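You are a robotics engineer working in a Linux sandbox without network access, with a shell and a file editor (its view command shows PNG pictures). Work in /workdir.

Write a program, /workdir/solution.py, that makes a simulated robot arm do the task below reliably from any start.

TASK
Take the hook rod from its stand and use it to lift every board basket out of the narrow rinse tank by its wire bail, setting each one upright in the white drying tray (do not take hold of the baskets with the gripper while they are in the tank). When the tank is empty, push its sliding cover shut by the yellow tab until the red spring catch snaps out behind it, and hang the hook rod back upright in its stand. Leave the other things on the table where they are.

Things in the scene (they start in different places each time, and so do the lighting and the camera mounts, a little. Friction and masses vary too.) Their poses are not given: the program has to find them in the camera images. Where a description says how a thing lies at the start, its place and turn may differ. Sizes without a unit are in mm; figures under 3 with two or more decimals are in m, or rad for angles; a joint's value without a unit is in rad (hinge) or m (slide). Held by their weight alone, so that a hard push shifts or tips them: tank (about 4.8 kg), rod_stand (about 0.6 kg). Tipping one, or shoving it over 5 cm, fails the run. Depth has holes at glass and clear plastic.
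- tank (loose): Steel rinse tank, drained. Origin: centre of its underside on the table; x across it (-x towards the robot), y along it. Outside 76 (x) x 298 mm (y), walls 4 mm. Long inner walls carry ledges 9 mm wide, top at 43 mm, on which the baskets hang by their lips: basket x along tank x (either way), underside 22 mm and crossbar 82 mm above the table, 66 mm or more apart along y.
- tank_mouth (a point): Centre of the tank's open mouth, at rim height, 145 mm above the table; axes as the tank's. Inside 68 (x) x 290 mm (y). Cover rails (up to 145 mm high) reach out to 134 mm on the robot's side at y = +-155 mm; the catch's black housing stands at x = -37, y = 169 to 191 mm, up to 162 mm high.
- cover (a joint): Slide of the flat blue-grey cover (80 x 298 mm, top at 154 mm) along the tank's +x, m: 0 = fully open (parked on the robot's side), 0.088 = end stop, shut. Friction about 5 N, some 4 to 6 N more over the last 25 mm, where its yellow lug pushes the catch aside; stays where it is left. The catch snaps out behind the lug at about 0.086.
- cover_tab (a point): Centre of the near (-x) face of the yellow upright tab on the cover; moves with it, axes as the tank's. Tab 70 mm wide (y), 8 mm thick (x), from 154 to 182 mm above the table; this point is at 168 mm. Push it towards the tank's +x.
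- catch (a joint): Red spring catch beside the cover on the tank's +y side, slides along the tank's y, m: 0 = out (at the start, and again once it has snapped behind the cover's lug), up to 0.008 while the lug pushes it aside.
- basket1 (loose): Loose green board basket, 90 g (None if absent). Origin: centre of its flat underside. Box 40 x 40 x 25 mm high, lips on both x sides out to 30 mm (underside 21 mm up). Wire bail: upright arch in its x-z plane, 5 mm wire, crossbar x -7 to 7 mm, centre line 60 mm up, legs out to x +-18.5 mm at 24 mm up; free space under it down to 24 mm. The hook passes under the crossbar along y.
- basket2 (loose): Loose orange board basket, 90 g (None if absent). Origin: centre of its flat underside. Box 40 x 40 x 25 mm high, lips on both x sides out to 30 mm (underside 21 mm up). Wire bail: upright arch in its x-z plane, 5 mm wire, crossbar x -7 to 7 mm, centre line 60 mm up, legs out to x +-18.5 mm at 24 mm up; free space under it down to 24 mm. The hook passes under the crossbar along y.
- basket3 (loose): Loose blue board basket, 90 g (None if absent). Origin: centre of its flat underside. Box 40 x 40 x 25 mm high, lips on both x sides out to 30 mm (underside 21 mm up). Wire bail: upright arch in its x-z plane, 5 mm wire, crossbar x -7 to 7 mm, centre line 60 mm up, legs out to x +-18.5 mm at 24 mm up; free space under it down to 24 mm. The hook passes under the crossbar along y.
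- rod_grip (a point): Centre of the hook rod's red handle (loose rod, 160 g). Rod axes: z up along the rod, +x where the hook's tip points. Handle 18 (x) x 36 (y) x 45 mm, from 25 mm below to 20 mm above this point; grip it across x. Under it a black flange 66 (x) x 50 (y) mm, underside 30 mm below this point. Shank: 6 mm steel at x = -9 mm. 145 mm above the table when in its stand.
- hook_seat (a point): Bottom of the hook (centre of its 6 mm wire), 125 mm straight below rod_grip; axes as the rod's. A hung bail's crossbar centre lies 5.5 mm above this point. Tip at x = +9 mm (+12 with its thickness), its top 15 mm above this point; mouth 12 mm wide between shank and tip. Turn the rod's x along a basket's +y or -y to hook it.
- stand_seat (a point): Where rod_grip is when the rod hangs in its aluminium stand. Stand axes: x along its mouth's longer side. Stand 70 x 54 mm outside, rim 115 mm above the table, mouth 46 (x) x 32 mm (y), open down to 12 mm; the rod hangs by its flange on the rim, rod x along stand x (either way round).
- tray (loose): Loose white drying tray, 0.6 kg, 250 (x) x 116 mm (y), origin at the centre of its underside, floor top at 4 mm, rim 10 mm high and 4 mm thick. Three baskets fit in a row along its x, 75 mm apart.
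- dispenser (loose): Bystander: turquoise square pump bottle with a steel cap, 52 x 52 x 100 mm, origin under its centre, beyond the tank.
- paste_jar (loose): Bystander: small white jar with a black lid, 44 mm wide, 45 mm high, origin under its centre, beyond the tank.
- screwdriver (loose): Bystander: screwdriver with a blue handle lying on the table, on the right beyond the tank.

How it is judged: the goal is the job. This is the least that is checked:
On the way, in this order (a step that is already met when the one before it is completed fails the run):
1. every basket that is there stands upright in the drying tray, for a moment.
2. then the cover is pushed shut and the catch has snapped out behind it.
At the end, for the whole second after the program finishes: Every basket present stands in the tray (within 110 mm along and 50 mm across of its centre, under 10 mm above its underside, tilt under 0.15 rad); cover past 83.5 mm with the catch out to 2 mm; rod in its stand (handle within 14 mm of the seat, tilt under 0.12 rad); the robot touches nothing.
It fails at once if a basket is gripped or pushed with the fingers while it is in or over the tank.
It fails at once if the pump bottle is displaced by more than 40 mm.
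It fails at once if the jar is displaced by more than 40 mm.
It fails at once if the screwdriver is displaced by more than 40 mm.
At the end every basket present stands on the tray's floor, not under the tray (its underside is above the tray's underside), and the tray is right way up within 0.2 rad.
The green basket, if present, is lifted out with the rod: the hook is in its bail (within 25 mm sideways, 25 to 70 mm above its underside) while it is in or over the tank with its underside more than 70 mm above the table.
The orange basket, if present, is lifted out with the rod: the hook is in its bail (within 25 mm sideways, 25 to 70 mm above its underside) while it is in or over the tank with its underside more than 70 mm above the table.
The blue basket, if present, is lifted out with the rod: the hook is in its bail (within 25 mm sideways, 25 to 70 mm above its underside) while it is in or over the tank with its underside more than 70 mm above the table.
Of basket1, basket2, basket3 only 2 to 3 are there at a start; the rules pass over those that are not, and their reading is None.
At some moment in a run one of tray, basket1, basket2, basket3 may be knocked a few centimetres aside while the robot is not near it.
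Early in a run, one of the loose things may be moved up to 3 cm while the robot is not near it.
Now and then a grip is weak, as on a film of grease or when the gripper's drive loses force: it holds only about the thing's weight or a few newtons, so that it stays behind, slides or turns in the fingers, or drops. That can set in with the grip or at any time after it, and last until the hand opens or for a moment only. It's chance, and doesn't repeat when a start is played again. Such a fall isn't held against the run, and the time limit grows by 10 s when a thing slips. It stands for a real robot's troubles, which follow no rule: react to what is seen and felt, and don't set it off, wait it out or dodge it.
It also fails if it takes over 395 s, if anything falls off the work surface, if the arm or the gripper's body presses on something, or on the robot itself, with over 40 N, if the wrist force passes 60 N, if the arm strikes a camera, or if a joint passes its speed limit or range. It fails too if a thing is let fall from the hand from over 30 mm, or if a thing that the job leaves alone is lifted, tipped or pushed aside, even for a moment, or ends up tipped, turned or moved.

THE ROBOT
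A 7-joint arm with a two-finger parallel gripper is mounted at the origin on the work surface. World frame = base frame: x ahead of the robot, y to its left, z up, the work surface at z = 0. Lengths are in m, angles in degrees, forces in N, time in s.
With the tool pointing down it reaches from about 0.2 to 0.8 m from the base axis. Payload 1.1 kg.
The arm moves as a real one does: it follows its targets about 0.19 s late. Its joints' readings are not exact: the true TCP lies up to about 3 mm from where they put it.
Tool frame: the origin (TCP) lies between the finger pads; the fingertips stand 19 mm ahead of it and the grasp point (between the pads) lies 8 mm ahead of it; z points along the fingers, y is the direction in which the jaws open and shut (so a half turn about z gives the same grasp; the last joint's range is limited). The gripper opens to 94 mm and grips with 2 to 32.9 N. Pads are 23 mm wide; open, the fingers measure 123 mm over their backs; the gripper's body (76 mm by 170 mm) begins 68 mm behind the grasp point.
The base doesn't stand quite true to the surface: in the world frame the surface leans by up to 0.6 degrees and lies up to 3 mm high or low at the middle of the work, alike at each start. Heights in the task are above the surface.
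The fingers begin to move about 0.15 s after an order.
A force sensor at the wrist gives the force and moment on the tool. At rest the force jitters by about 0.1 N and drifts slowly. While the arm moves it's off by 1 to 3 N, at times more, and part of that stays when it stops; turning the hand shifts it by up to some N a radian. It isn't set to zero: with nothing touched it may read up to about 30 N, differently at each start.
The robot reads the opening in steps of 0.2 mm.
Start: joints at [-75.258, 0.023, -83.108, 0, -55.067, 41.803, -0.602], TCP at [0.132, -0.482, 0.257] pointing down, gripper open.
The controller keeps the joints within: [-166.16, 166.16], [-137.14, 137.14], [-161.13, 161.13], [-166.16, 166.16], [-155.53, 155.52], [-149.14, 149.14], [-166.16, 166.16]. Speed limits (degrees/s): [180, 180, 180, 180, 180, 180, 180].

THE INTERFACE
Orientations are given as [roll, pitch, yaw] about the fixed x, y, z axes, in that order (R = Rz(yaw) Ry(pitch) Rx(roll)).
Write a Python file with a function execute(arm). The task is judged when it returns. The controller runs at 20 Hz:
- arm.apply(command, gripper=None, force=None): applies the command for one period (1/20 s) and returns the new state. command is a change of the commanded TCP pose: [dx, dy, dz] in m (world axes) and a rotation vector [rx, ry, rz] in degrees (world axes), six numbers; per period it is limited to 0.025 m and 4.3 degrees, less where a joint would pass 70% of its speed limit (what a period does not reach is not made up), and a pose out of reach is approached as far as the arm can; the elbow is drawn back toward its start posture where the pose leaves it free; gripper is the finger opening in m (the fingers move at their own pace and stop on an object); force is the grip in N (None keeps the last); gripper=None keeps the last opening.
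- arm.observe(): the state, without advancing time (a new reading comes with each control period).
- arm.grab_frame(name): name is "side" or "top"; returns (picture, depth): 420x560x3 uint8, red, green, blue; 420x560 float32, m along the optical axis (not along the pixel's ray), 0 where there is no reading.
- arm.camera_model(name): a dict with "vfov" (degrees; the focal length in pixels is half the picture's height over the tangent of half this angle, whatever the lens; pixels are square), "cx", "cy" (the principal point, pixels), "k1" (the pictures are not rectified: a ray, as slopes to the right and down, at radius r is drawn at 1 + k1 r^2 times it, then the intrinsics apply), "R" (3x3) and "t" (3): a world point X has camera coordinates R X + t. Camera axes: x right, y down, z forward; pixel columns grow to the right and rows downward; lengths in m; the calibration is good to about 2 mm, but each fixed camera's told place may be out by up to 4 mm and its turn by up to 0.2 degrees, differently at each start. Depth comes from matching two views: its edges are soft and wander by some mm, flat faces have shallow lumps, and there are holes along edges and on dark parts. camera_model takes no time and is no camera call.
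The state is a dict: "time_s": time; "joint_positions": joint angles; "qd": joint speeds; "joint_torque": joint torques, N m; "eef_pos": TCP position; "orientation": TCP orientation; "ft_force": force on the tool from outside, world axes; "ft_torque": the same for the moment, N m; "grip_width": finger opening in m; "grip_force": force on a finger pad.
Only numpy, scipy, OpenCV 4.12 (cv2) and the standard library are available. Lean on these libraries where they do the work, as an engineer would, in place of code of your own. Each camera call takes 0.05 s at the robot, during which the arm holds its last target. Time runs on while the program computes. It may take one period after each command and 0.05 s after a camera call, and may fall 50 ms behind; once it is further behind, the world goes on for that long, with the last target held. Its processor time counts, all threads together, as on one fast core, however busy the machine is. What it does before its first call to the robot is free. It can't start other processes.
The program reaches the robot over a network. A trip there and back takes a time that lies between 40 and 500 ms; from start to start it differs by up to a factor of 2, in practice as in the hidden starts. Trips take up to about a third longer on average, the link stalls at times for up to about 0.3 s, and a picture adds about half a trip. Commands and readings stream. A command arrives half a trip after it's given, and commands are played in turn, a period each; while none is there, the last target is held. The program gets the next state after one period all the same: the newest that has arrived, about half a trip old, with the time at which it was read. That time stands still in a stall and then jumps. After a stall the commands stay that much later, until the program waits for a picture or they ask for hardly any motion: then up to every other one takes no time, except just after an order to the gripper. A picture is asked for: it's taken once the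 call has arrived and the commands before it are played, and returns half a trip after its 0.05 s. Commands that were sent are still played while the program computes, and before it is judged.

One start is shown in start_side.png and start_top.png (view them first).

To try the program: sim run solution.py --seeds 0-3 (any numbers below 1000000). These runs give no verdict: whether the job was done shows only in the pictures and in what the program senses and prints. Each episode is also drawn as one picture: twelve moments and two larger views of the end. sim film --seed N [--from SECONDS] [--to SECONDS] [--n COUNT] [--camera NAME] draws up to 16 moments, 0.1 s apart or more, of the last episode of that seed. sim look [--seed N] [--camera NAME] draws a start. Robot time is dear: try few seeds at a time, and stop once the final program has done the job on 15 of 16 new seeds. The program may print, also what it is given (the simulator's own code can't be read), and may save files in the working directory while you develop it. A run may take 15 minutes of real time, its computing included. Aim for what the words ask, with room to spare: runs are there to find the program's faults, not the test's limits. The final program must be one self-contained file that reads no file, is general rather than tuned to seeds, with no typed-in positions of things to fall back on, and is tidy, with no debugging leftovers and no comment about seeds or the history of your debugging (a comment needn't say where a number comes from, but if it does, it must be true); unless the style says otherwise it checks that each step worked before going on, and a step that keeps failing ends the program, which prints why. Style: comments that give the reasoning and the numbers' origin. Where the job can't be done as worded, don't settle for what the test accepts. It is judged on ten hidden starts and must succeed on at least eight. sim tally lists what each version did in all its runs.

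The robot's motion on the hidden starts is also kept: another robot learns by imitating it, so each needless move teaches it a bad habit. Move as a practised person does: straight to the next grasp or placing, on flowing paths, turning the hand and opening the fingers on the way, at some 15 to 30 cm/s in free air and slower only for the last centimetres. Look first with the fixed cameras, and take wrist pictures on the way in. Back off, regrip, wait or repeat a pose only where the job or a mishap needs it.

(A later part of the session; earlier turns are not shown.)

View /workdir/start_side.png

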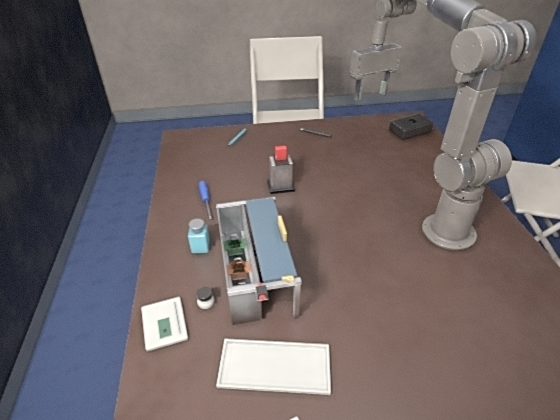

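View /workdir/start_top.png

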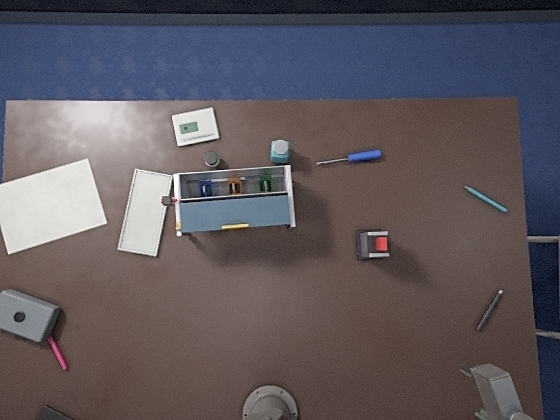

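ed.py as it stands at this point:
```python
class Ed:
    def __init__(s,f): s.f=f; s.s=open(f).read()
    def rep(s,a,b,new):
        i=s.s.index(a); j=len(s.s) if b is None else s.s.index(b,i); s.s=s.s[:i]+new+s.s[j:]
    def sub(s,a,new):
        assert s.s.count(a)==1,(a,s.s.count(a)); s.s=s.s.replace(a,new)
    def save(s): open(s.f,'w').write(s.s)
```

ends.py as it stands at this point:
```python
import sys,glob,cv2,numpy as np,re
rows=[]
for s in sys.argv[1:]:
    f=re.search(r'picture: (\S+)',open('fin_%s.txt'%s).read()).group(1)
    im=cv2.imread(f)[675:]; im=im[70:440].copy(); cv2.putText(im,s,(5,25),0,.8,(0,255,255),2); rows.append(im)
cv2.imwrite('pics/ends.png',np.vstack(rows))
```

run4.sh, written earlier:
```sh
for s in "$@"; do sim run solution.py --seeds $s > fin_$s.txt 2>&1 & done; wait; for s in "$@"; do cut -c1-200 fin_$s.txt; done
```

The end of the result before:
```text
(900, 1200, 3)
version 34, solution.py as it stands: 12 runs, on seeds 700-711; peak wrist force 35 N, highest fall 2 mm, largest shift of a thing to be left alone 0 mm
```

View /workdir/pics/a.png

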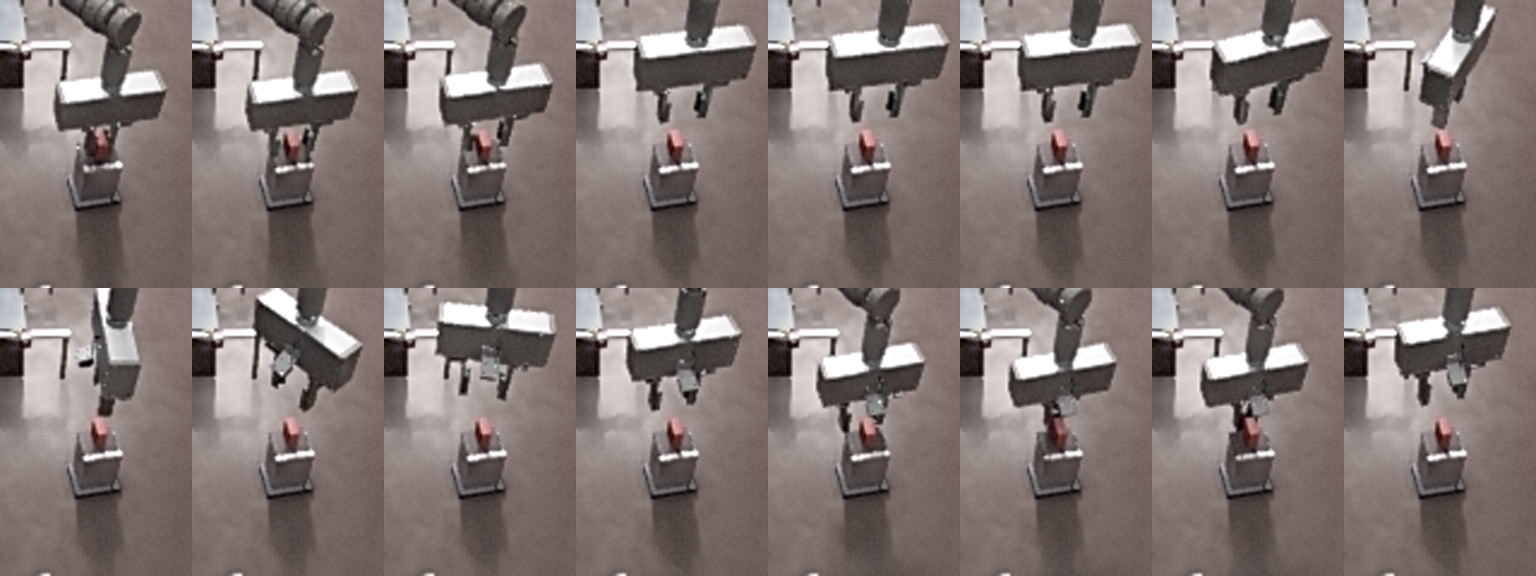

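```bash
cd /workdir; cp solution.py v34.py; cat > e.py <<'E'
from ed import Ed
e=Ed('p2.py')
e.sub('''        covered = rod is None or self.top.hidden(place(rod, 1.3 * HANDLE + SEAT * UP))
        if covered:  # the side camera is second best: far off, it makes out the handle's yaw badly
            rod = find_hanging_rod(self.side)
''','''        if rod is None or self.top.hidden(place(rod, 1.3 * HANDLE + SEAT * UP)):
            rod = find_hanging_rod(self.side)  # second best: far off, it makes out the handle's yaw badly
''')
e.sub('''        if (covered or self.missing()) and not self.clear_view:
''','''        if not self.clear_view:  # a half-hidden handle is placed too badly to reach for
''')
e.save()
E
python3 e.py; cat p1.py p2.py > solution.py; diff v34.py solution.py; sh run4.sh 800 801 802 803 | grep -v "drawn\|1 run\|printed"; python3 ends.py 800 801 802 803
```

View /workdir/pics/ends.png

```text
1088,1090c1088,1089
<         covered = rod is None or self.top.hidden(place(rod, 1.3 * HANDLE + SEAT * UP))
<         if covered:  # the side camera is second best: far off, it makes out the handle's yaw badly
<             rod = find_hanging_rod(self.side)
---
>         if rod is None or self.top.hidden(place(rod, 1.3 * HANDLE + SEAT * UP)):
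>             rod = find_hanging_rod(self.side)  # second best: far off, it makes out the handle's yaw badly
1094c1093
<         if (covered or self.missing()) and not self.clear_view:
---
>         if not self.clear_view:  # a half-hidden handle is placed too badly to reach for
seed 800: ran (50.56 s, 0.99 s of it while the program computed)
  peaks (forces smoothed over 0.04 s; joint_speed as a share of its limit): {'wrist_N': 29.39, 'joint_speed': 0.46}
      1.0 s: take the rod
      8.8 s: hook the orange basket
     17.0 s: set the orange basket down
     21.7 s: hook the blue basket
     28.9 s: set the blue basket down
     34.5 s: shut the cover
     43.8 s: hang the rod
    Done: baskets in the tray, cover latched, rod in its stand.
seed 801: ran (70.76 s, 1.31 s of it while the program computed)
  peaks (forces smoothed over 0.04 s; joint_speed as a share of its limit): {'wrist_N': 31.23, 'joint_speed': 0.42}
      0.9 s: take the rod
     10.8 s: hook the blue basket
     18.9 s: set the blue basket down
     23.8 s: hook the orange basket
     31.1 s: set the orange basket down
     37.0 s: shut the cover
     46.2 s: hang the rod
     55.9 s: take the rod
     63.8 s: hang the rod
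    Done: baskets in the tray, cover latched, rod in its stand.
seed 802: ran (66.26 s, 1.27 s of it while the program computed)
  peaks (forces smoothed over 0.04 s; joint_speed as a share of its limit): {'wrist_N': 32.36, 'joint_speed': 0.5}
      1.1 s: take the rod
      9.4 s: hook the blue basket
     17.6 s: set the blue basket down
     22.6 s: hook the orange basket
     30.3 s: set the orange basket down
     35.1 s: hook the green basket
     43.7 s: set the green basket down
     49.5 s: shut the cover
     58.7 s: hang the rod
    Done: baskets in the tray, cover latched, rod in its stand.
seed 803: ran (51.59 s, 0.97 s of it while the program computed)
  peaks (forces smoothed over 0.04 s; joint_speed as a share of its limit): {'wrist_N': 31.53, 'joint_speed': 0.48}
      1.2 s: take the rod
      9.6 s: hook the blue basket
     17.4 s: set the blue basket down
     22.0 s: hook the green basket
     29.2 s: set the green basket down
     34.9 s: shut the cover
     44.4 s: hang the rod
    Done: baskets in the tray, cover latched, rod in its stand.
```

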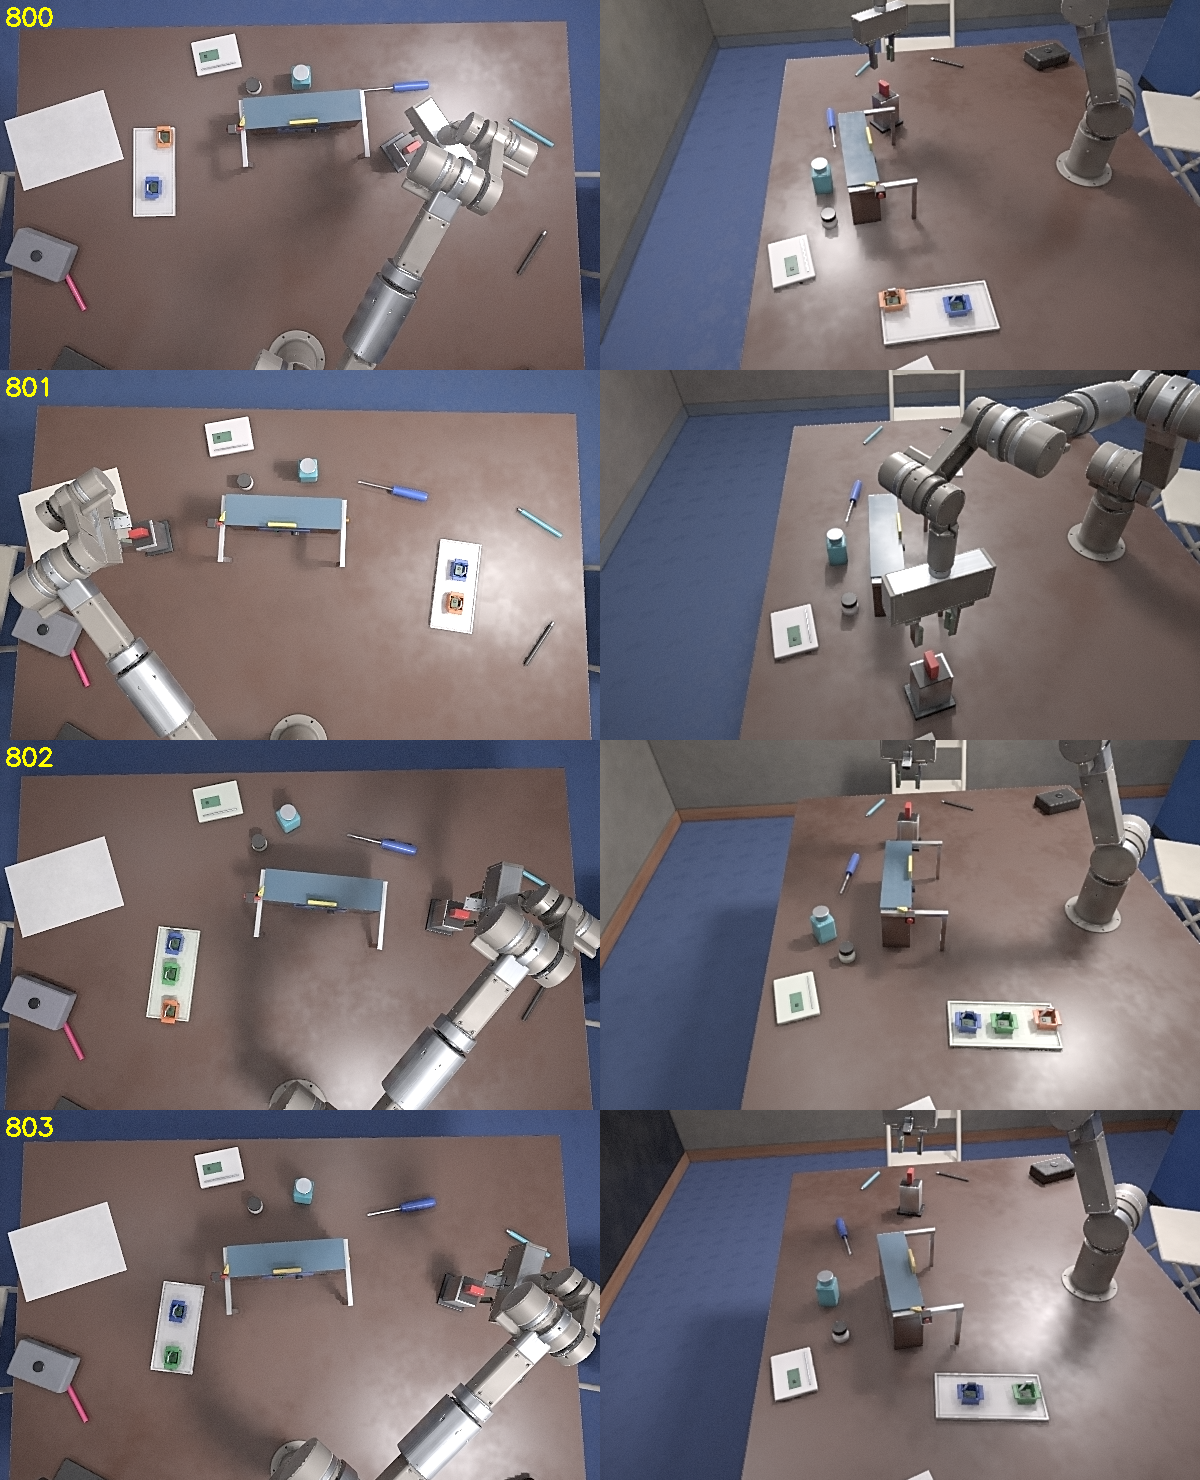

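```bash
cd /workdir; cp pics/ends.png pics/ends_a.png; sh run4.sh 804 805 806 807 | grep -v "drawn\|1 run\|printed"; python3 ends.py 804 805 806 807
```

View /workdir/pics/ends.png

```text
seed 804: ran (68.4 s, 1.23 s of it while the program computed)
  peaks (forces smoothed over 0.04 s; joint_speed as a share of its limit): {'wrist_N': 33.68, 'joint_speed': 0.5}
      1.4 s: take the rod
      9.9 s: hook the orange basket
     17.9 s: set the orange basket down
     22.9 s: hook the blue basket
     31.2 s: set the blue basket down
     36.2 s: hook the green basket
     44.9 s: set the green basket down
     50.8 s: shut the cover
     60.6 s: hang the rod
    Done: baskets in the tray, cover latched, rod in its stand.
seed 805: ran (79.05 s, 1.81 s of it while the program computed)
  peaks (forces smoothed over 0.04 s; joint_speed as a share of its limit): {'wrist_N': 32.86, 'joint_speed': 0.43}
      1.3 s: take the rod
      7.5 s: the rod has slipped out
     11.0 s: take the rod
     14.7 s: take the rod
     20.8 s: hook the orange basket
     29.4 s: set the orange basket down
     34.5 s: hook the blue basket
     41.8 s: set the blue basket down
     47.0 s: hook the green basket
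     55.3 s: set the green basket down
     61.4 s: shut the cover
     71.1 s: hang the rod
    Done: baskets in the tray, cover latched, rod in its stand.
seed 806: ran (64.19 s, 1.34 s of it while the program computed)
  peaks (forces smoothed over 0.04 s; joint_speed as a share of its limit): {'wrist_N': 32.24, 'joint_speed': 0.39}
      0.8 s: take the rod
     10.8 s: hook the green basket
     18.2 s: set the green basket down
     22.6 s: hook the blue basket
     29.8 s: set the blue basket down
     34.1 s: hook the orange basket
     42.1 s: set the orange basket down
     47.4 s: shut the cover
     56.9 s: hang the rod
    Done: baskets in the tray, cover latched, rod in its stand.
seed 807: ran (54.63 s, 0.97 s of it while the program computed)
  peaks (forces smoothed over 0.04 s; joint_speed as a share of its limit): {'wrist_N': 33.19, 'joint_speed': 0.46}
      1.4 s: take the rod
      9.6 s: hook the green basket
     18.0 s: set the green basket down
     23.2 s: hook the blue basket
     30.7 s: set the blue basket down
     36.8 s: shut the cover
     46.7 s: hang the rod
    Done: baskets in the tray, cover latched, rod in its stand.
```

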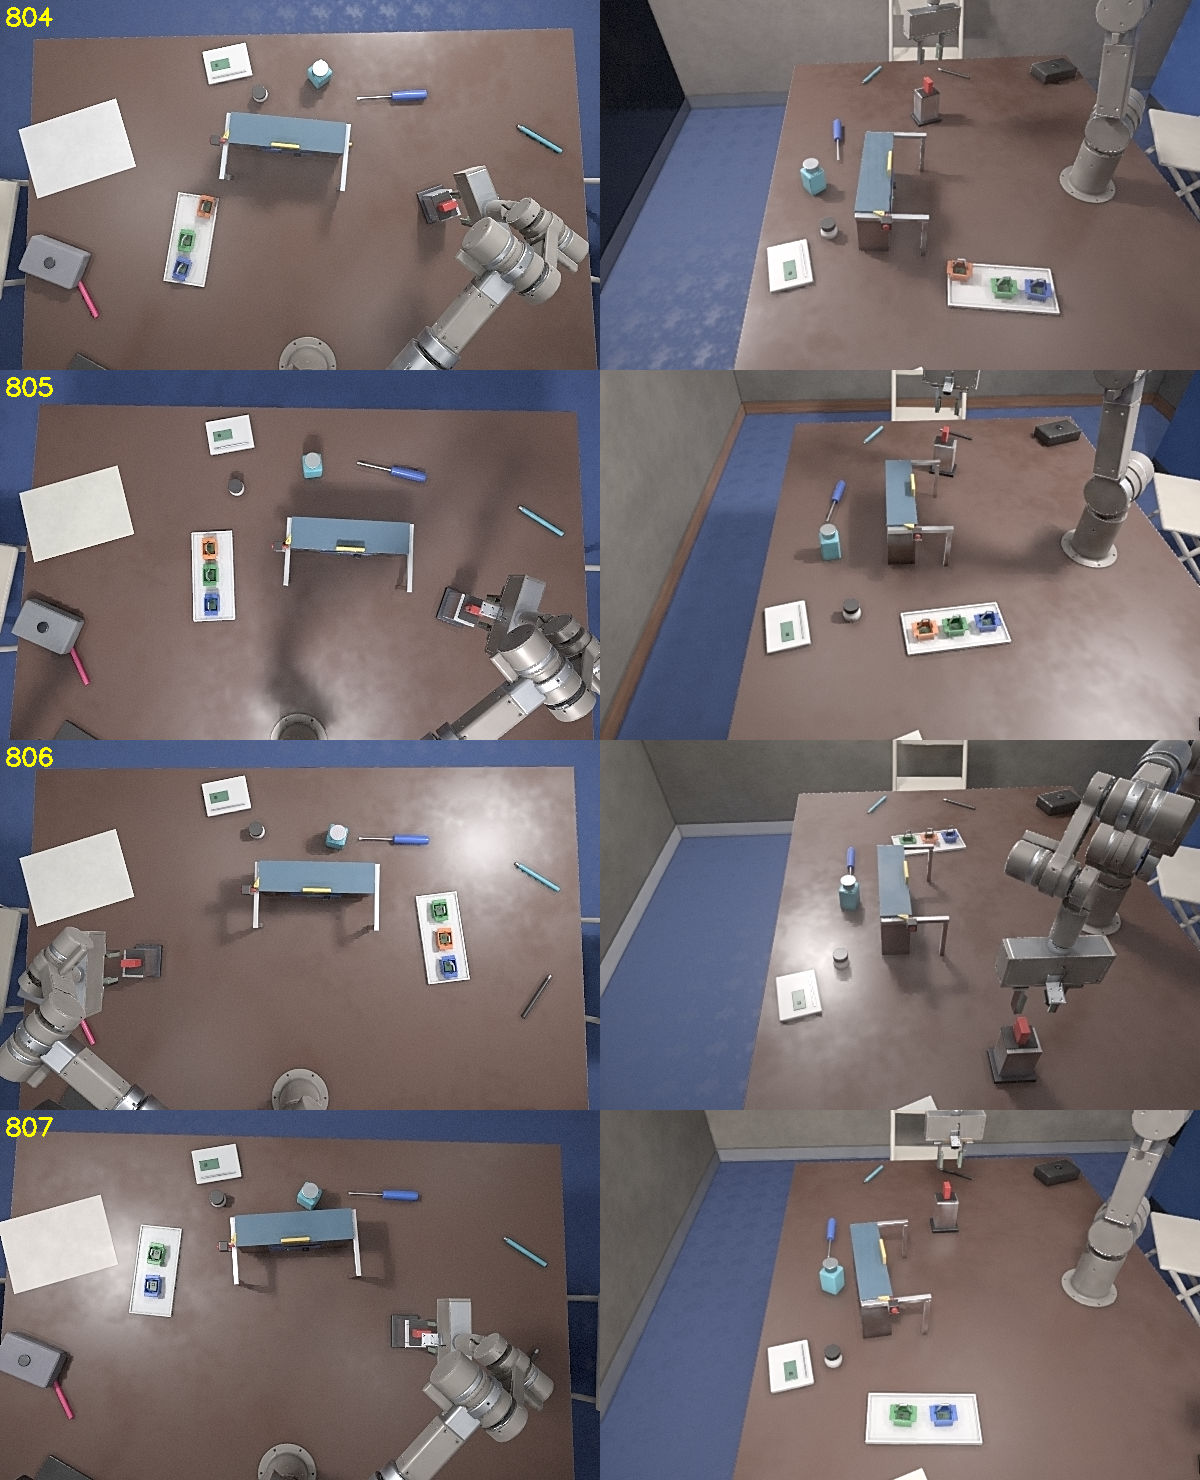

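```bash
cd /workdir; md5sum solution.py; sh run4.sh 808 809 810 811 | grep -v "drawn\|1 run\|printed"; python3 ends.py 808 809 810 811
```

View /workdir/pics/ends.png

```text
36983979041871e6f388d964ae2dbccd  solution.py
seed 808: ran (38.13 s, 0.78 s of it while the program computed)
  peaks (forces smoothed over 0.04 s; joint_speed as a share of its limit): {'wrist_N': 32.61, 'joint_speed': 0.44}
      0.9 s: take the rod
      9.8 s: hook the blue basket
     17.0 s: set the blue basket down
     22.1 s: shut the cover
     31.2 s: hang the rod
    Done: baskets in the tray, cover latched, rod in its stand.
seed 809: ran (60.41 s, 1.07 s of it while the program computed)
  peaks (forces smoothed over 0.04 s; joint_speed as a share of its limit): {'wrist_N': 32.33, 'joint_speed': 0.49}
      1.0 s: take the rod
     15.8 s: hook the green basket
     24.3 s: set the green basket down
     29.3 s: hook the orange basket
     38.0 s: set the orange basket down
     44.0 s: shut the cover
     53.3 s: hang the rod
    Done: baskets in the tray, cover latched, rod in its stand.
seed 810: ran (51.29 s, 1.07 s of it while the program computed)
  peaks (forces smoothed over 0.04 s; joint_speed as a share of its limit): {'wrist_N': 31.79, 'joint_speed': 0.46}
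      1.1 s: take the rod
      9.7 s: hook the orange basket
     17.0 s: set the orange basket down
     21.6 s: hook the green basket
     29.0 s: set the green basket down
     34.4 s: shut the cover
     43.9 s: hang the rod
    Done: baskets in the tray, cover latched, rod in its stand.
seed 811: ran (69.86 s, 1.39 s of it while the program computed)
  peaks (forces smoothed over 0.04 s; joint_speed as a share of its limit): {'wrist_N': 34.59, 'joint_speed': 0.47}
      1.3 s: take the rod
     12.1 s: hook the green basket
     19.1 s: set the green basket down
     24.0 s: hook the orange basket
     32.2 s: set the orange basket down
     37.4 s: hook the blue basket
     46.3 s: set the blue basket down
     52.3 s: shut the cover
     62.1 s: hang the rod
    Done: baskets in the tray, cover latched, rod in its stand.
```

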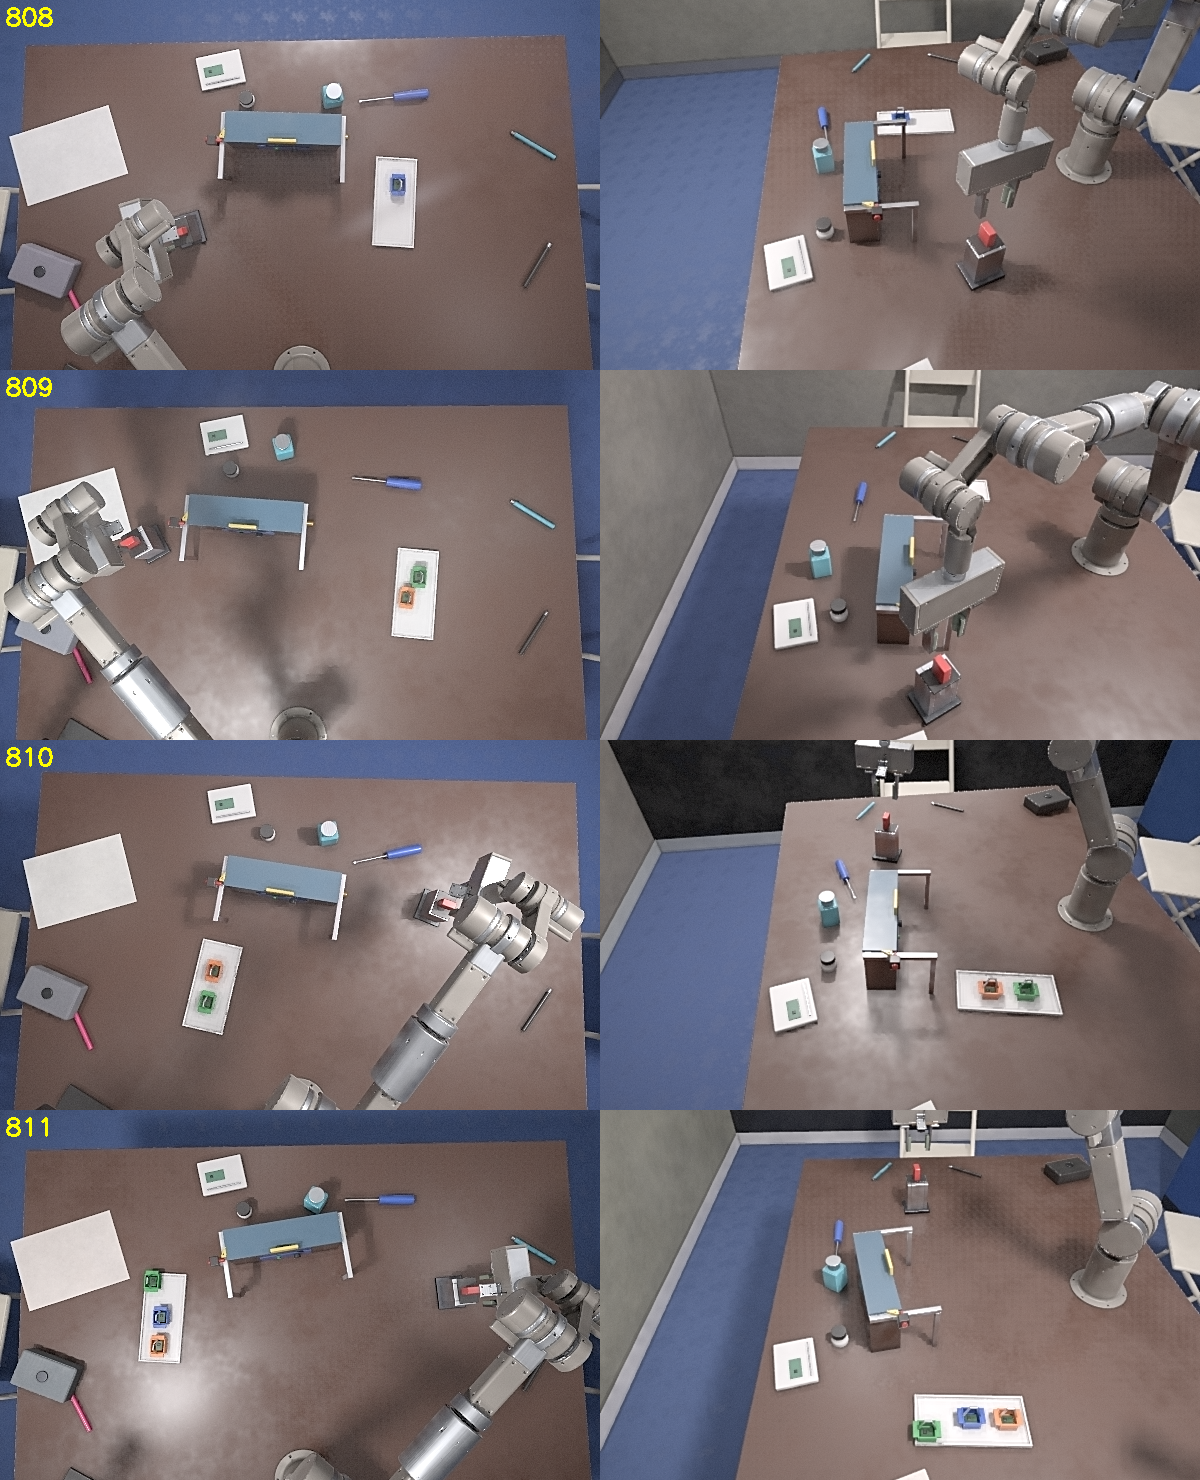

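```bash
cd /workdir; sim look --seed 808 --camera top; ls; cat run4.sh; wc -l p1.py p2.py; cat p1.py
```

```bash
cd /workdir; cat p2.py | head -420
```

```bash
cd /workdir; cat p2.py | tail -n +421
```

```text
picture: /workdir/pics/look_10.png
cap.py
control.py
core.py
data
dev.py
e.py
e1.py
ed.py
ends.py
exp.py
fin_200.txt
fin_201.txt
fin_202.txt
fin_203.txt
fin_204.txt
fin_205.txt
fin_206.txt
fin_207.txt
fin_208.txt
fin_209.txt
fin_210.txt
fin_211.txt
fin_212.txt
fin_213.txt
fin_214.txt
fin_215.txt
fin_300.txt
fin_301.txt
fin_302.txt
fin_303.txt
fin_400.txt
fin_401.txt
fin_402.txt
fin_403.txt
fin_404.txt
fin_405.txt
fin_406.txt
fin_407.txt
fin_408.txt
fin_409.txt
fin_410.txt
fin_411.txt
fin_500.txt
fin_501.txt
fin_502.txt
fin_503.txt
fin_504.txt
fin_505.txt
fin_506.txt
fin_600.txt
fin_601.txt
fin_602.txt
fin_603.txt
fin_604.txt
fin_605.txt
fin_606.txt
fin_607.txt
fin_608.txt
fin_609.txt
fin_610.txt
fin_700.txt
fin_701.txt
fin_702.txt
fin_703.txt
fin_704.txt
fin_705.txt
fin_706.txt
fin_707.txt
fin_708.txt
fin_709.txt
fin_710.txt
fin_711.txt
fin_800.txt
fin_801.txt
fin_802.txt
fin_803.txt
fin_804.txt
fin_805.txt
fin_806.txt
fin_807.txt
fin_808.txt
fin_809.txt
fin_810.txt
fin_811.txt
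ld.py
nob.py
out_100.txt
out_101.txt
out_102.txt
out_103.txt
out_104.txt
out_105.txt
out_106.txt
out_107.txt
out_108.txt
out_109.txt
out_110.txt
out_12.txt
out_15.txt
out_16.txt
out_17.txt
out_18.txt
out_214.txt
out_300.txt
out_410.txt
out_503.txt
out_505.txt
out_6.txt
out_609.txt
out_8.txt
ov.py
p1.py
p2.py
pics
replay_rod.py
robot.py
run4.sh
sab.py
sab_104.py
sab_105.py
sab_106.py
sab_15.py
sab_16.py
sab_17.py
sab_18.py
sab_609.py
sabrun.sh
solution.py
start_side.png
start_top.png
t1.py
t2.py
v.py
v20.py
v22.py
v23.py
v26.py
v29.py
v34.py
vision.py
z.py
z2.py
for s in "$@"; do sim run solution.py --seeds $s > fin_$s.txt 2>&1 & done; wait; for s in "$@"; do cut -c1-200 fin_$s.txt; done
  481 p1.py
  664 p2.py
 1145 total
"""Empty the rinse tank with the hook rod, latch its cover and hang the rod back.

All poses are in a table frame (z = 0 on the surface), fitted to the first depth
pictures. A thing's pose is (x, y, yaw); the hand's is (x, y, z, yaw, tilt).
Sizes without a stated origin are those of the task description.

The hook has about 5 mm of room in a bail, less than the cameras' absolute error.
It works because rod and baskets are measured by the same cameras and the rod is
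gripped where they say it is: the error they have in common drops out.
"""
import itertools

import cv2
import numpy as np
from scipy import ndimage
from scipy.optimize import least_squares, linprog
from scipy.spatial.transform import Rotation

cv2.setNumThreads(1)  # processor time is robot time, and threads only add to it
MM = 1e-3
UP = np.array([0.0, 0.0, 1.0])
COLOURS = ("green", "orange", "blue")


class Failed(Exception):
    """The job cannot go on."""


class Dropped(Exception):
    """The fingers have closed on nothing."""


# ---------------------------------------------------------------- geometry

def rot_z(a):
    return np.array([[np.cos(a), -np.sin(a), 0], [np.sin(a), np.cos(a), 0], [0, 0, 1]])


def wrap(a, period=2 * np.pi):
    return (a + period / 2) % period - period / 2


def place(pose, points):
    """Points of a thing standing at pose (x, y, yaw), in the table frame."""
    return np.asarray(points, float) @ rot_z(pose[2]).T + [pose[0], pose[1], 0]


def local(pose, points):
    """The inverse of place, for x and y only."""
    return (np.asarray(points)[..., :2] - pose[:2]) @ rot_z(pose[2])[:2, :2]


def box(xs, ys, zs):
    """Corners, in m, of a box whose faces are given in mm."""
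    return np.array(list(itertools.product(xs, ys, zs)), float) * MM


def grid(xs, ys, z):
    return np.stack(np.broadcast_arrays(xs[:, None], ys[None, :], z), -1)


def peak(values, positions):
    """Place of the maximum, refined by a parabola through its neighbours."""
    i = int(np.clip(np.argmax(values), 1, len(values) - 2))
    a, b, c = values[i - 1:i + 2]
    shift = np.clip(0.5 * (a - c) / min(a - 2 * b + c, -1e-9), -1, 1)
    return positions[i] + shift * (positions[1] - positions[0])


def hand_at(xy, z, yaw, tilt=0.0):
    return np.array([xy[0], xy[1], z, yaw, tilt])


def hand_rotation(pose):
    """Fingers down, turned by yaw, then tilted about the axis of the jaws."""
    return Rotation.from_euler("ZXY", [pose[3], np.pi, pose[4]])


def jaw_axis(yaw):
    return np.array([np.sin(yaw), -np.cos(yaw)])


def easy_yaw(yaw, xy, period=np.pi):
    """The equivalent hand yaw that keeps the last joint nearest mid-range at xy."""
    middle = np.pi + np.arctan2(xy[1], xy[0])
    return middle + wrap(yaw - middle, period)


COVER_TOP = box((-40, 40), (-149, 149), (154,))
TRAY_TOP = box((-125, 125), (-58, 58), (10,))
HANDLE = box((-9, 9), (-18, 18), (-25, 20))
FLANGE = box((-33, 33), (-25, 25), (-30, -25))
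WIRE = np.array([[-9, 0, -30], [-9, 0, -120], [-4, 0, -125], [4, 0, -125], [9, 0, -120], [9, 0, -113]]) * MM
BASKET_BOX = box((-20, 20), (-20, 20), (0, 25))
BASKET_LIPS = box((-30, 30), (-16, 16), (21, 25))  # their width is read from the pictures
BASKET = np.vstack([BASKET_BOX, BASKET_LIPS])
SEAT = 0.145  # height of rod_grip in the stand


# ---------------------------------------------------------------- cameras

def lookup(image, uv):
    return cv2.remap(image, uv.astype(np.float32), None, cv2.INTER_LINEAR, borderMode=cv2.BORDER_REPLICATE)


class Camera:
    def __init__(self, model):
        self.R, self.t = np.array(model["R"]), np.array(model["t"])
        self.k1 = model["k1"]
        self.centre = np.array([model["cx"], model["cy"]])
        self.focal = 210 / np.tan(np.radians(model["vfov"]) / 2)
        drawn = (np.dstack(np.meshgrid(np.arange(560.0), np.arange(420.0))) - self.centre) / self.focal
        slopes = drawn
        for _ in range(4):
            slopes = drawn / (1 + self.k1 * (slopes ** 2).sum(-1, keepdims=True))
        self.rays = np.dstack([slopes, np.ones((420, 560))]).astype(np.float32)
        self.depth_scale = 1.0

    @property
    def eye(self):
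        return -self.t @ self.R

    def project(self, points):
        x, y, z = np.moveaxis(points @ self.R.T + self.t, -1, 0)
        gain = self.focal / z * (1 + self.k1 * (x * x + y * y) / (z * z))
        return np.stack([x * gain, y * gain], -1) + self.centre

    def cloud(self, depth):
        d = np.where(depth > 0, depth * np.float32(self.depth_scale), np.float32("nan"))
        return (self.rays * d[..., None] - self.t.astype(np.float32)) @ self.R.astype(np.float32)

    def on_level(self, mask, z):
        """Where the masked pixels' rays meet height z: sharper than the depth is."""
        rays = self.rays[mask] @ self.R
        return self.eye + rays * ((z - self.eye[2]) / rays[:, 2:])


class View:
    """One picture with its depth."""

    def __init__(self, cam, picture, depth):
        self.cam, self.picture = cam, picture
        self.r, self.g, self.b = cv2.split(picture.astype(np.float32))
        self.value = np.maximum(np.maximum(self.r, self.g), self.b)
        self.colours = {}
        self.points = cam.cloud(depth)
        self.height = np.ascontiguousarray(self.points[..., 2])

    def sample(self, image, points):
        return lookup(image, self.cam.project(points))

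    def hidden(self, points):
        """Share of the points behind the arm, the only thing over 0.2 m high."""
        return np.mean(self.sample(self.height, np.reshape(points, (1, -1, 3))) > 0.2)

    def colour(self, name):
        """How far each pixel leans to the named colour, in grey levels, shade made up for."""
        if name not in self.colours:
            r, g, b = self.r, self.g, self.b
            if name == "green":
                lean = g - np.maximum(r, b)
            elif name == "blue":  # the cover and the bottle have more green in them
                lean = b - np.maximum(r, g) - np.maximum(g - r - 0.5 * (b - g), 0)
            elif name == "orange":  # the table is paler, and red has no more green than blue
                lean = np.minimum(r - g, 3 * (g - b)) - 0.1 * r
            else:
                lean = r - g - np.maximum(g - b, 0) - 0.1 * r
            self.colours[name] = lean * np.maximum(160 / (self.value + 40), 1)
        return self.colours[name]


def table_plane(cam, depth):
    """(a, b, c) of z = a x + b y + c, fitted over the middle of the work."""
    p = cam.cloud(depth)[::3, ::3].reshape(-1, 3).astype(float)
    p = p[(abs(p[:, 0] - 0.5) < 0.3) & (abs(p[:, 1]) < 0.5) & (abs(p[:, 2]) < 0.03)]
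    A = np.c_[p[:, :2], np.ones(len(p))]
    keep = np.ones(len(p), bool)
    for _ in range(5):
        plane = np.linalg.lstsq(A[keep], p[keep, 2], rcond=None)[0]
        off = p[:, 2] - A @ plane
        keep = abs(off) < 2.5 * off[keep].std()
    return plane


def align_cameras(cams, frames):
    """Move both cameras into the table frame; returns its rotation and origin, and the cover's pose.

    Their errors are independent, so they meet halfway: in height and lean on the
    table, sideways on the cover, which both see well.
    """
    planes = [table_plane(cam, depth) for cam, (_, depth) in zip(cams, frames)]
    mean = np.mean(planes, 0)
    lean, origin = Rotation.from_rotvec([mean[1], -mean[0], 0]), mean[2] * UP
    for cam, plane in zip(cams, planes):
        cam.t = cam.t + cam.R @ origin
        cam.R = cam.R @ lean.as_matrix()
        cam.depth_scale = cam.eye[2] / (cam.eye[2] - (plane - mean) @ [0.5, 0, 1])
    views = [View(cam, *frame) for cam, frame in zip(cams, frames)]
    near = spot_cover(views)
    covers = [None if near is None else find_cover(view, near) for view in views]
    if any(cover is None for cover in covers):
        raise Failed("the tank's cover is not to be seen")
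    for cam, cover in zip(cams, covers):
        cam.t = cam.t - cam.R @ np.r_[(np.mean(covers, 0) - cover)[:2], 0]
    return lean, origin, np.mean(covers, 0)


# ---------------------------------------------------------------- finding things

def largest_blob(mask, least):
    count, labels, stats, _ = cv2.connectedComponentsWithStats(mask.astype(np.uint8))
    if count < 2 or stats[1:, cv2.CC_STAT_AREA].max() < least:
        return None
    return labels == 1 + np.argmax(stats[1:, cv2.CC_STAT_AREA])


def outline_points(cam, score, corners, reach, contrast):
    """Search across a convex solid's outline for where the score falls most steeply.

    Returns the outline points that have such an edge (as mixes of the corners), their
    normals, the edges' pixels, and the number of points tried.
    """
    uv = cam.project(corners)
    hull = cv2.convexHull(uv.astype(np.float32), returnPoints=False).ravel()
    unit = np.eye(len(uv))
    mix, normals = [], []
    for i, j in zip(hull, np.roll(hull, -1)):
        edge = uv[j] - uv[i]
        length = np.hypot(*edge)
        if length > 4:  # blur rounds the corners, so stay 1.5 pixels off them
            s = np.linspace(1.5 / length, 1 - 1.5 / length, int(min(length - 2, 40)))[:, None]
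            mix.append((1 - s) * unit[i] + s * unit[j])
            normals.append(np.tile([edge[1] / length, -edge[0] / length], (len(s), 1)))
    mix, normals = np.vstack(mix), np.vstack(normals)
    start = cam.project(mix @ corners)
    steps = np.arange(-reach, reach + 0.01, 0.25)
    line = start[:, None] + steps[None, :, None] * normals[:, None]
    fall = lookup(score, line - normals[:, None]) - lookup(score, line + normals[:, None])
    weight = np.maximum(fall - 0.7 * fall.max(1, keepdims=True), 0) + 1e-9
    found = start + normals * (weight @ steps / weight.sum(1))[:, None]
    good = fall.max(1) > contrast
    return mix[good], normals[good], found[good], len(mix)


def fit_outline(sights, solid, guess, contrast, reaches=(4, 2, 2)):
    """Pose of an upright solid from (camera, score picture) pairs, and the share of
    its outline that was found within a pixel."""
    pose = np.array(guess, float)
    for reach in reaches:
        edges = [(cam, *outline_points(cam, score, place(pose, solid), reach, contrast)) for cam, score in sights]

        def misfit(p):
            return np.concatenate([((cam.project(mix @ place(p, solid)) - found) * normals).sum(1)
                                   for cam, mix, normals, found, _ in edges])

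        if len(misfit(pose)) < 12:
            return pose, 0.0
        pose = least_squares(misfit, pose, loss="soft_l1", f_scale=0.3, x_scale=[MM, MM, 0.02], max_nfev=6).x
    return pose, np.sum(abs(misfit(pose)) < 1) / sum(e[-1] for e in edges)


def spot_cover(views):
    """Rough pose of the cover: a blue-grey patch at its height, from a view in which
    glare has not shortened it."""
    for view in views:
        blob = largest_blob((view.b - view.r > 0.09 * view.value) & (abs(view.height - 0.154) < 0.02), 600)
        if blob is not None:
            (x, y), (w, h), turn = cv2.minAreaRect(view.cam.on_level(blob, 0.154)[:, :2].astype(np.float32))
            if abs(max(w, h) - 0.298) < 0.02:
                return [x, y, wrap(np.radians(turn + (90 if w > h else 0)), np.pi)]  # its -x faces the robot
    return None


def find_cover(view, near):
    pose, share = fit_outline([(view.cam, view.b - view.r)], COVER_TOP, near, 7, (6, 3, 2))
    return pose if share > 0.4 else None


def find_tank(top, cover):
    """The cover gives y and yaw, but starts some way from fully open: x comes from the far
    wall's top, a bright line 36 mm from the tank's middle.

    The ledge below can be brighter. The depth, too soft to place the wall, tells the two
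    apart: it is highest just inside the wall's top.
    """
    xs = np.arange(90, 145, 0.5) * MM
    across = place(cover, grid(xs, np.linspace(-0.13, 0.13, 60), 0.145))
    light, height = [np.median(top.sample(image, across), 1) for image in (top.g, np.nan_to_num(top.height))]
    ridge = light[10:-10] - (light[:-20] + light[20:]) / 2
    possible = abs(xs[10:-10] - xs[np.argmax(height[:-20])] - 0.007) < 0.010
    return np.r_[place(cover, [peak(ridge[possible], xs[10:-10][possible]) - 0.036, 0, 0])[:2], cover[2]]


def find_knob(side, tank):
    """The red knob on the catch's outer end, which faces the side camera: (x, y) in the
    tank's frame, taken as lying at the cover's height. It shows at about (-37, 195) mm;
    the window leaves room for the catch's stroke and for the tank to slide."""
    flat = grid(np.arange(-52, -10.0) * MM, np.arange(180, 215.0) * MM, 0.154)
    red = side.sample(side.colour("red"), place(tank, flat))
    red -= np.median(red)
    if red.max() < 12:
        return None
    weight = np.maximum(red - 0.5 * red.max(), 0)
    return np.tensordot(weight, flat[..., :2], 2) / weight.sum()


def find_hanging_rod(view):
    """Pose of the rod's handle at the stand's height; its yaw holds either way round."""
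    blob = largest_blob((view.colour("red") > 25) & (abs(view.height - SEAT) < 0.04), 30)
    if blob is None:
        return None
    x, y, _ = view.cam.on_level(blob, SEAT).mean(0)
    pose, share = max((fit_outline([(view.cam, view.r - view.g)], HANDLE + SEAT * UP, [x, y, a], 12, (4, 2, 2, 2, 2))
                       for a in np.radians([0, 45, 90, 135])), key=lambda fit: fit[1])
    return pose if share > 0.5 else None


def find_stand(view, near):
    """Pose of the empty stand, by matching its bright rim around the dark mouth."""
    cell, span = 2 * MM, 20
    x, y = np.meshgrid(np.arange(-42, 43, 2), np.arange(-34, 35, 2), indexing="ij")
    rim = ((abs(x) < 35) & (abs(y) < 27) & ((abs(x) > 23) | (abs(y) > 16))).astype(np.float32)
    flat = grid(*[(np.arange(n + 2 * span) - span - n // 2) * cell for n in rim.shape], 0.115)
    yaws = np.radians(np.arange(-95, 96, 5))
    scores = np.array([cv2.matchTemplate(view.sample(view.b, place([*near[:2], yaw], flat)),
                                         ndimage.gaussian_filter(rim, 0.8), cv2.TM_CCOEFF_NORMED) for yaw in yaws])
    k, i, j = np.unravel_index(np.argmax(scores), scores.shape)
    shifts = np.arange(-span, span + 1) * cell
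    middle = place([*near[:2], yaws[k]], [peak(scores[k, :, j], shifts), peak(scores[k, i], shifts), 0])
    return np.r_[middle[:2], peak(scores.max((1, 2)), yaws)] if scores.max() > 0.65 else None


def find_tray(top, near=None):
    """Pose of the tray, anywhere or near its last pose.

    There are other white things about, so what is scored is a step up in whiteness
    along all four sides of a 250 x 116 mm rectangle lying low.
    """
    cell = 4 * MM
    white = np.log(np.minimum(top.g, top.b) + 10)
    low = 1 - cv2.dilate((top.height > 0.06).astype(np.float32), np.ones((5, 5)))
    if near is None:
        centre, span, reach, yaws = (0.5, 0), 0.65, 0.55, np.radians(np.arange(-90, 90, 6))
    else:
        centre, span, reach, yaws = near[:2], 0.26, 0.11, near[2] + np.radians(np.arange(-25, 26, 5))
    xs = np.arange(-span, span, cell)
    layers = top.sample(np.dstack([white, low]), place([*centre, 0], grid(xs, xs, 0.01)))
    in_reach = np.hypot(xs[:, None], xs) < reach
    found = []
    for yaw in yaws:
        turn = cv2.getRotationMatrix2D((span / cell, span / cell), -np.degrees(yaw), 1)
        w, ok = cv2.split(cv2.warpAffine(layers, turn, layers.shape[:2]))
        ends, sides = [cv2.blur(np.clip(np.roll(w, -1, axis) - np.roll(w, 1, axis), -0.2, 0.2) * ok, size)
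                       for axis, size in ((0, (29, 1)), (1, (1, 61)))]
        score = np.roll(ends, 31, 0) - np.roll(ends, -31, 0) + np.roll(sides, 14, 1) - np.roll(sides, -15, 1)
        i, j = np.unravel_index(np.argmax(score * in_reach), score.shape)
        found.append((score[i, j], *place([*centre, yaw], [xs[i], xs[j] + cell / 2, 0])[:2], yaw))
    score, *guess = max(found)
    pose, share = fit_outline([(top.cam, white)], TRAY_TOP, guess, 0.08)
    return pose if score > 0.35 and share > 0.45 else None  # a whole outline scores 0.8


def basket_in_tank(top, tank, name):
    """Pose of the named basket on the tank's ledges, or None."""
    xs = np.arange(-8, 29.0) * MM  # the near wall hides the rest
    ys = np.arange(-128, 129.0) * MM  # a basket's middle stays 20 mm off the end walls
    x, y = np.meshgrid(xs / MM, np.arange(-28, 29), indexing="ij")
    rim = np.where(x > 16, abs(y) < 18, 0.6 * ((abs(y) > 11) & (abs(y) < 21)) + 0.3 * (abs(y) <= 11))
    rim = (rim - rim.mean(1, keepdims=True)).astype(np.float32)
    colour = top.sample(top.colour(name), place(tank, grid(xs, np.arange(-156, 157.0) * MM, 0.047)))
    contrast = cv2.matchTemplate(np.maximum(colour, 0), rim, cv2.TM_CCORR)[0] / (rim ** 2).sum()
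    if contrast.max() < 10:  # a basket gives 18 and more, reflections in the steel up to 5
        return None
    y = peak(contrast, ys)
    # Across the tank: the far lip meets the dark inside 16 mm from the basket's middle.
    profile = np.median(top.sample(top.value, place(tank, grid(xs, y + np.arange(-13, 14) * MM, 0.047))), 1)
    offsets = xs[2:-2] - 0.016
    possible = abs(offsets) < 0.0045
    x = peak((profile[4:] - profile[:-4])[possible], offsets[possible])
    return np.r_[place(tank, [x, y, 0])[:2], tank[2]]


def fresh_blobs(view, initial, name):
    """Low-lying patches that have gained the named colour since the first picture, strongest
    first. That picture has the bystanders, and the tint of any table uncovered since."""
    was = initial.colour(name)
    tint = max(np.median(was[::4, ::4][abs(initial.height[::4, ::4]) < 0.005]), 0)
    gain = view.colour(name) - cv2.dilate(np.maximum(was, tint), np.ones((3, 3)))
    fresh = (gain > 12) & ~(view.height > 0.12) & ~(view.height < -0.02)
    closed = cv2.morphologyEx(fresh.astype(np.uint8), cv2.MORPH_CLOSE, np.ones((5, 5)))
    _, labels, stats, _ = cv2.connectedComponentsWithStats(closed)
    blobs = [labels == i for i in np.flatnonzero(stats[:, cv2.CC_STAT_AREA] > 90) if i > 0]
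    return sorted(blobs, key=lambda blob: -np.percentile(gain[blob], 80))


def basket_outside(top, initial, name, last_yaw):
    """(pose, is it upright) of the named basket on the table or tray, or None."""
    colour = np.maximum(top.colour(name), 0)
    for blob in fresh_blobs(top, initial, name)[:3]:
        (x, y), _, turn = cv2.minAreaRect(top.cam.on_level(blob, 0.018)[:, :2].astype(np.float32))
        # Glare can wash out the lips and leave a square: a close call goes to the last yaw.
        pose, share = max((fit_outline([(top.cam, colour)], BASKET + 0.004 * UP, [x, y, np.radians(turn + a)], 6)
                           for a in (0, 90)), key=lambda fit: fit[1] + 0.08 * np.cos(2 * (fit[0][2] - last_yaw)))
        if share > 0.25:
            break
    else:
        return None
    if top.hidden(place(pose, BASKET * 1.2)):
        return None
    # An upright basket shows its inside, which is darker than its lips or, in glare, greyer.
    inside, lips = [place(pose, grid(xs * MM, np.arange(-10, 11, 2) * MM, 0.029))
                    for xs in (np.arange(-12, 13, 2), np.r_[-27:-19:2, 21:28:2])]
    hollow = min(np.percentile(top.sample(image, inside), 30) / (np.median(top.sample(image, lips)) + 1)
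                 for image in (top.value, colour))
    return pose, share > 0.4 and hollow < 0.85


def resting(basket, tray):
    """(rotation, underside's centre) of a basket outside the tank. It may be astride the
    tray's rim: its underside is the plane, lowest at the middle, that clears all beneath it."""
    span = np.arange(-20, 21, 2) * MM
    under = grid(span, span, 1.0).reshape(-1, 3)
    beyond = np.max(abs(local(tray, place(basket, under))) - [0.125, 0.058], 1)
    ground = np.select([beyond > 0, beyond > -0.004], [0, 0.010], 0.004)
    a, b, height = linprog([0, 0, 1], -under, -ground, bounds=[(-0.4, 0.4), (-0.4, 0.4), (0, None)]).x
    lean = rot_z(basket[2]) @ Rotation.from_rotvec([np.arctan(b), -np.arctan(a), 0]).as_matrix()
    return lean, np.r_[basket[:2] - 0.015 * lean[:2, 2], height]  # the outline fit found its middle


def basket_on_hook(side, hook):
    """Colour of the basket hanging under this point, or None."""
    close = np.linalg.norm(side.points - (hook - 0.04 * UP), axis=2) < 0.06
    # Bright light washes green out the most; steel and table can pass for faint blue or orange.
    counts = [np.sum(close & (side.colour(name) > (8 if name == "green" else 15))) for name in COLOURS]
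    return COLOURS[np.argmax(counts)] if max(counts) > 20 else None  # far off, only some 40 pixels have depth


def rod_in_hand(side, initial, grip, axes, tilt_axis, tilts):
    """Match the flange's lower outline and the wire to what has changed since the first
    picture; bare steel is too like the table to be found in one picture alone.

    grip and axes are where the rod should be. Returns rows of (score, slide along the
    rod, shift to the camera's right, tilt) for each pose tried.
    """
    zoom, half, pad = 2, np.array([40, 48]), 28
    corner = np.round(side.cam.project(grip - 0.075 * axes[:, 2])) - half
    window = np.dstack(np.meshgrid(*[np.arange(2 * n) for n in half])) + corner
    now, then = [np.log(lookup(view.picture, window) + np.float32(25)) for view in (side, initial)]
    change = now - then
    # Shadows come and go too: take off each row's level, over its whole length for the
    # flange, over 11 pixels for the wire. Brightness then still counts less than hue.
    maps = []
    for level in (np.median(change, 1, keepdims=True), ndimage.median_filter(change, (1, 11, 1))):
        rest = change - level
        seen = np.tanh(np.linalg.norm(rest - 0.5 * rest.mean(2, keepdims=True), axis=2) / 0.15)
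        maps.append(cv2.warpAffine(seen, np.float32([[zoom, 0, pad], [0, zoom, pad]]), tuple(2 * (zoom * half + pad)),
                                   borderMode=cv2.BORDER_REPLICATE))

    def pixels(points):
        return (side.cam.project(points) - corner) * zoom

    per_metre = (pixels(grip + np.array([-axes[:, 2], side.cam.R[0]]) * MM) - pixels(grip)) / MM
    moves = np.dstack(np.meshgrid(*[np.arange(-pad, pad + 1)] * 2)) @ np.linalg.inv(per_metre)
    possible = (moves[..., 0] > -0.008) & (abs(moves[..., 1]) < 0.012)  # pushed up 8 mm, the flange meets the fingers
    fits = []
    for tilt in np.radians(tilts):
        turned = Rotation.from_rotvec(tilt * tilt_axis).as_matrix() @ axes
        flange, wire = [np.int32(pixels(grip + part @ turned.T) * 8) for part in (FLANGE, WIRE)]
        shapes = np.zeros((2, *(2 * zoom * half[::-1])), np.float32)
        cv2.fillConvexPoly(shapes[0], cv2.convexHull(flange), 1.0, shift=3)
        cv2.polylines(shapes[1], [wire], False, 1.0, 2 * zoom, shift=3)
        # The fingers stand in front of the flange's upper half, the flange in front of the wire's top.
        first_rows = flange[:, 1].mean() / 8, flange[:, 1].max() / 8 + zoom
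        score = 0
        for seen, shape, first in zip(maps, shapes, first_rows):
            outline = shape - cv2.GaussianBlur(shape, None, 2 * zoom)
            outline[:int(first)] = 0
            outline -= abs(outline) * outline.sum() / abs(outline).sum()
            score += cv2.matchTemplate(seen, outline, cv2.TM_CCORR)[possible] / abs(outline).sum()
        fits.append(np.c_[score, moves[possible], np.full(len(score), tilt)])
    return np.vstack(fits)
```

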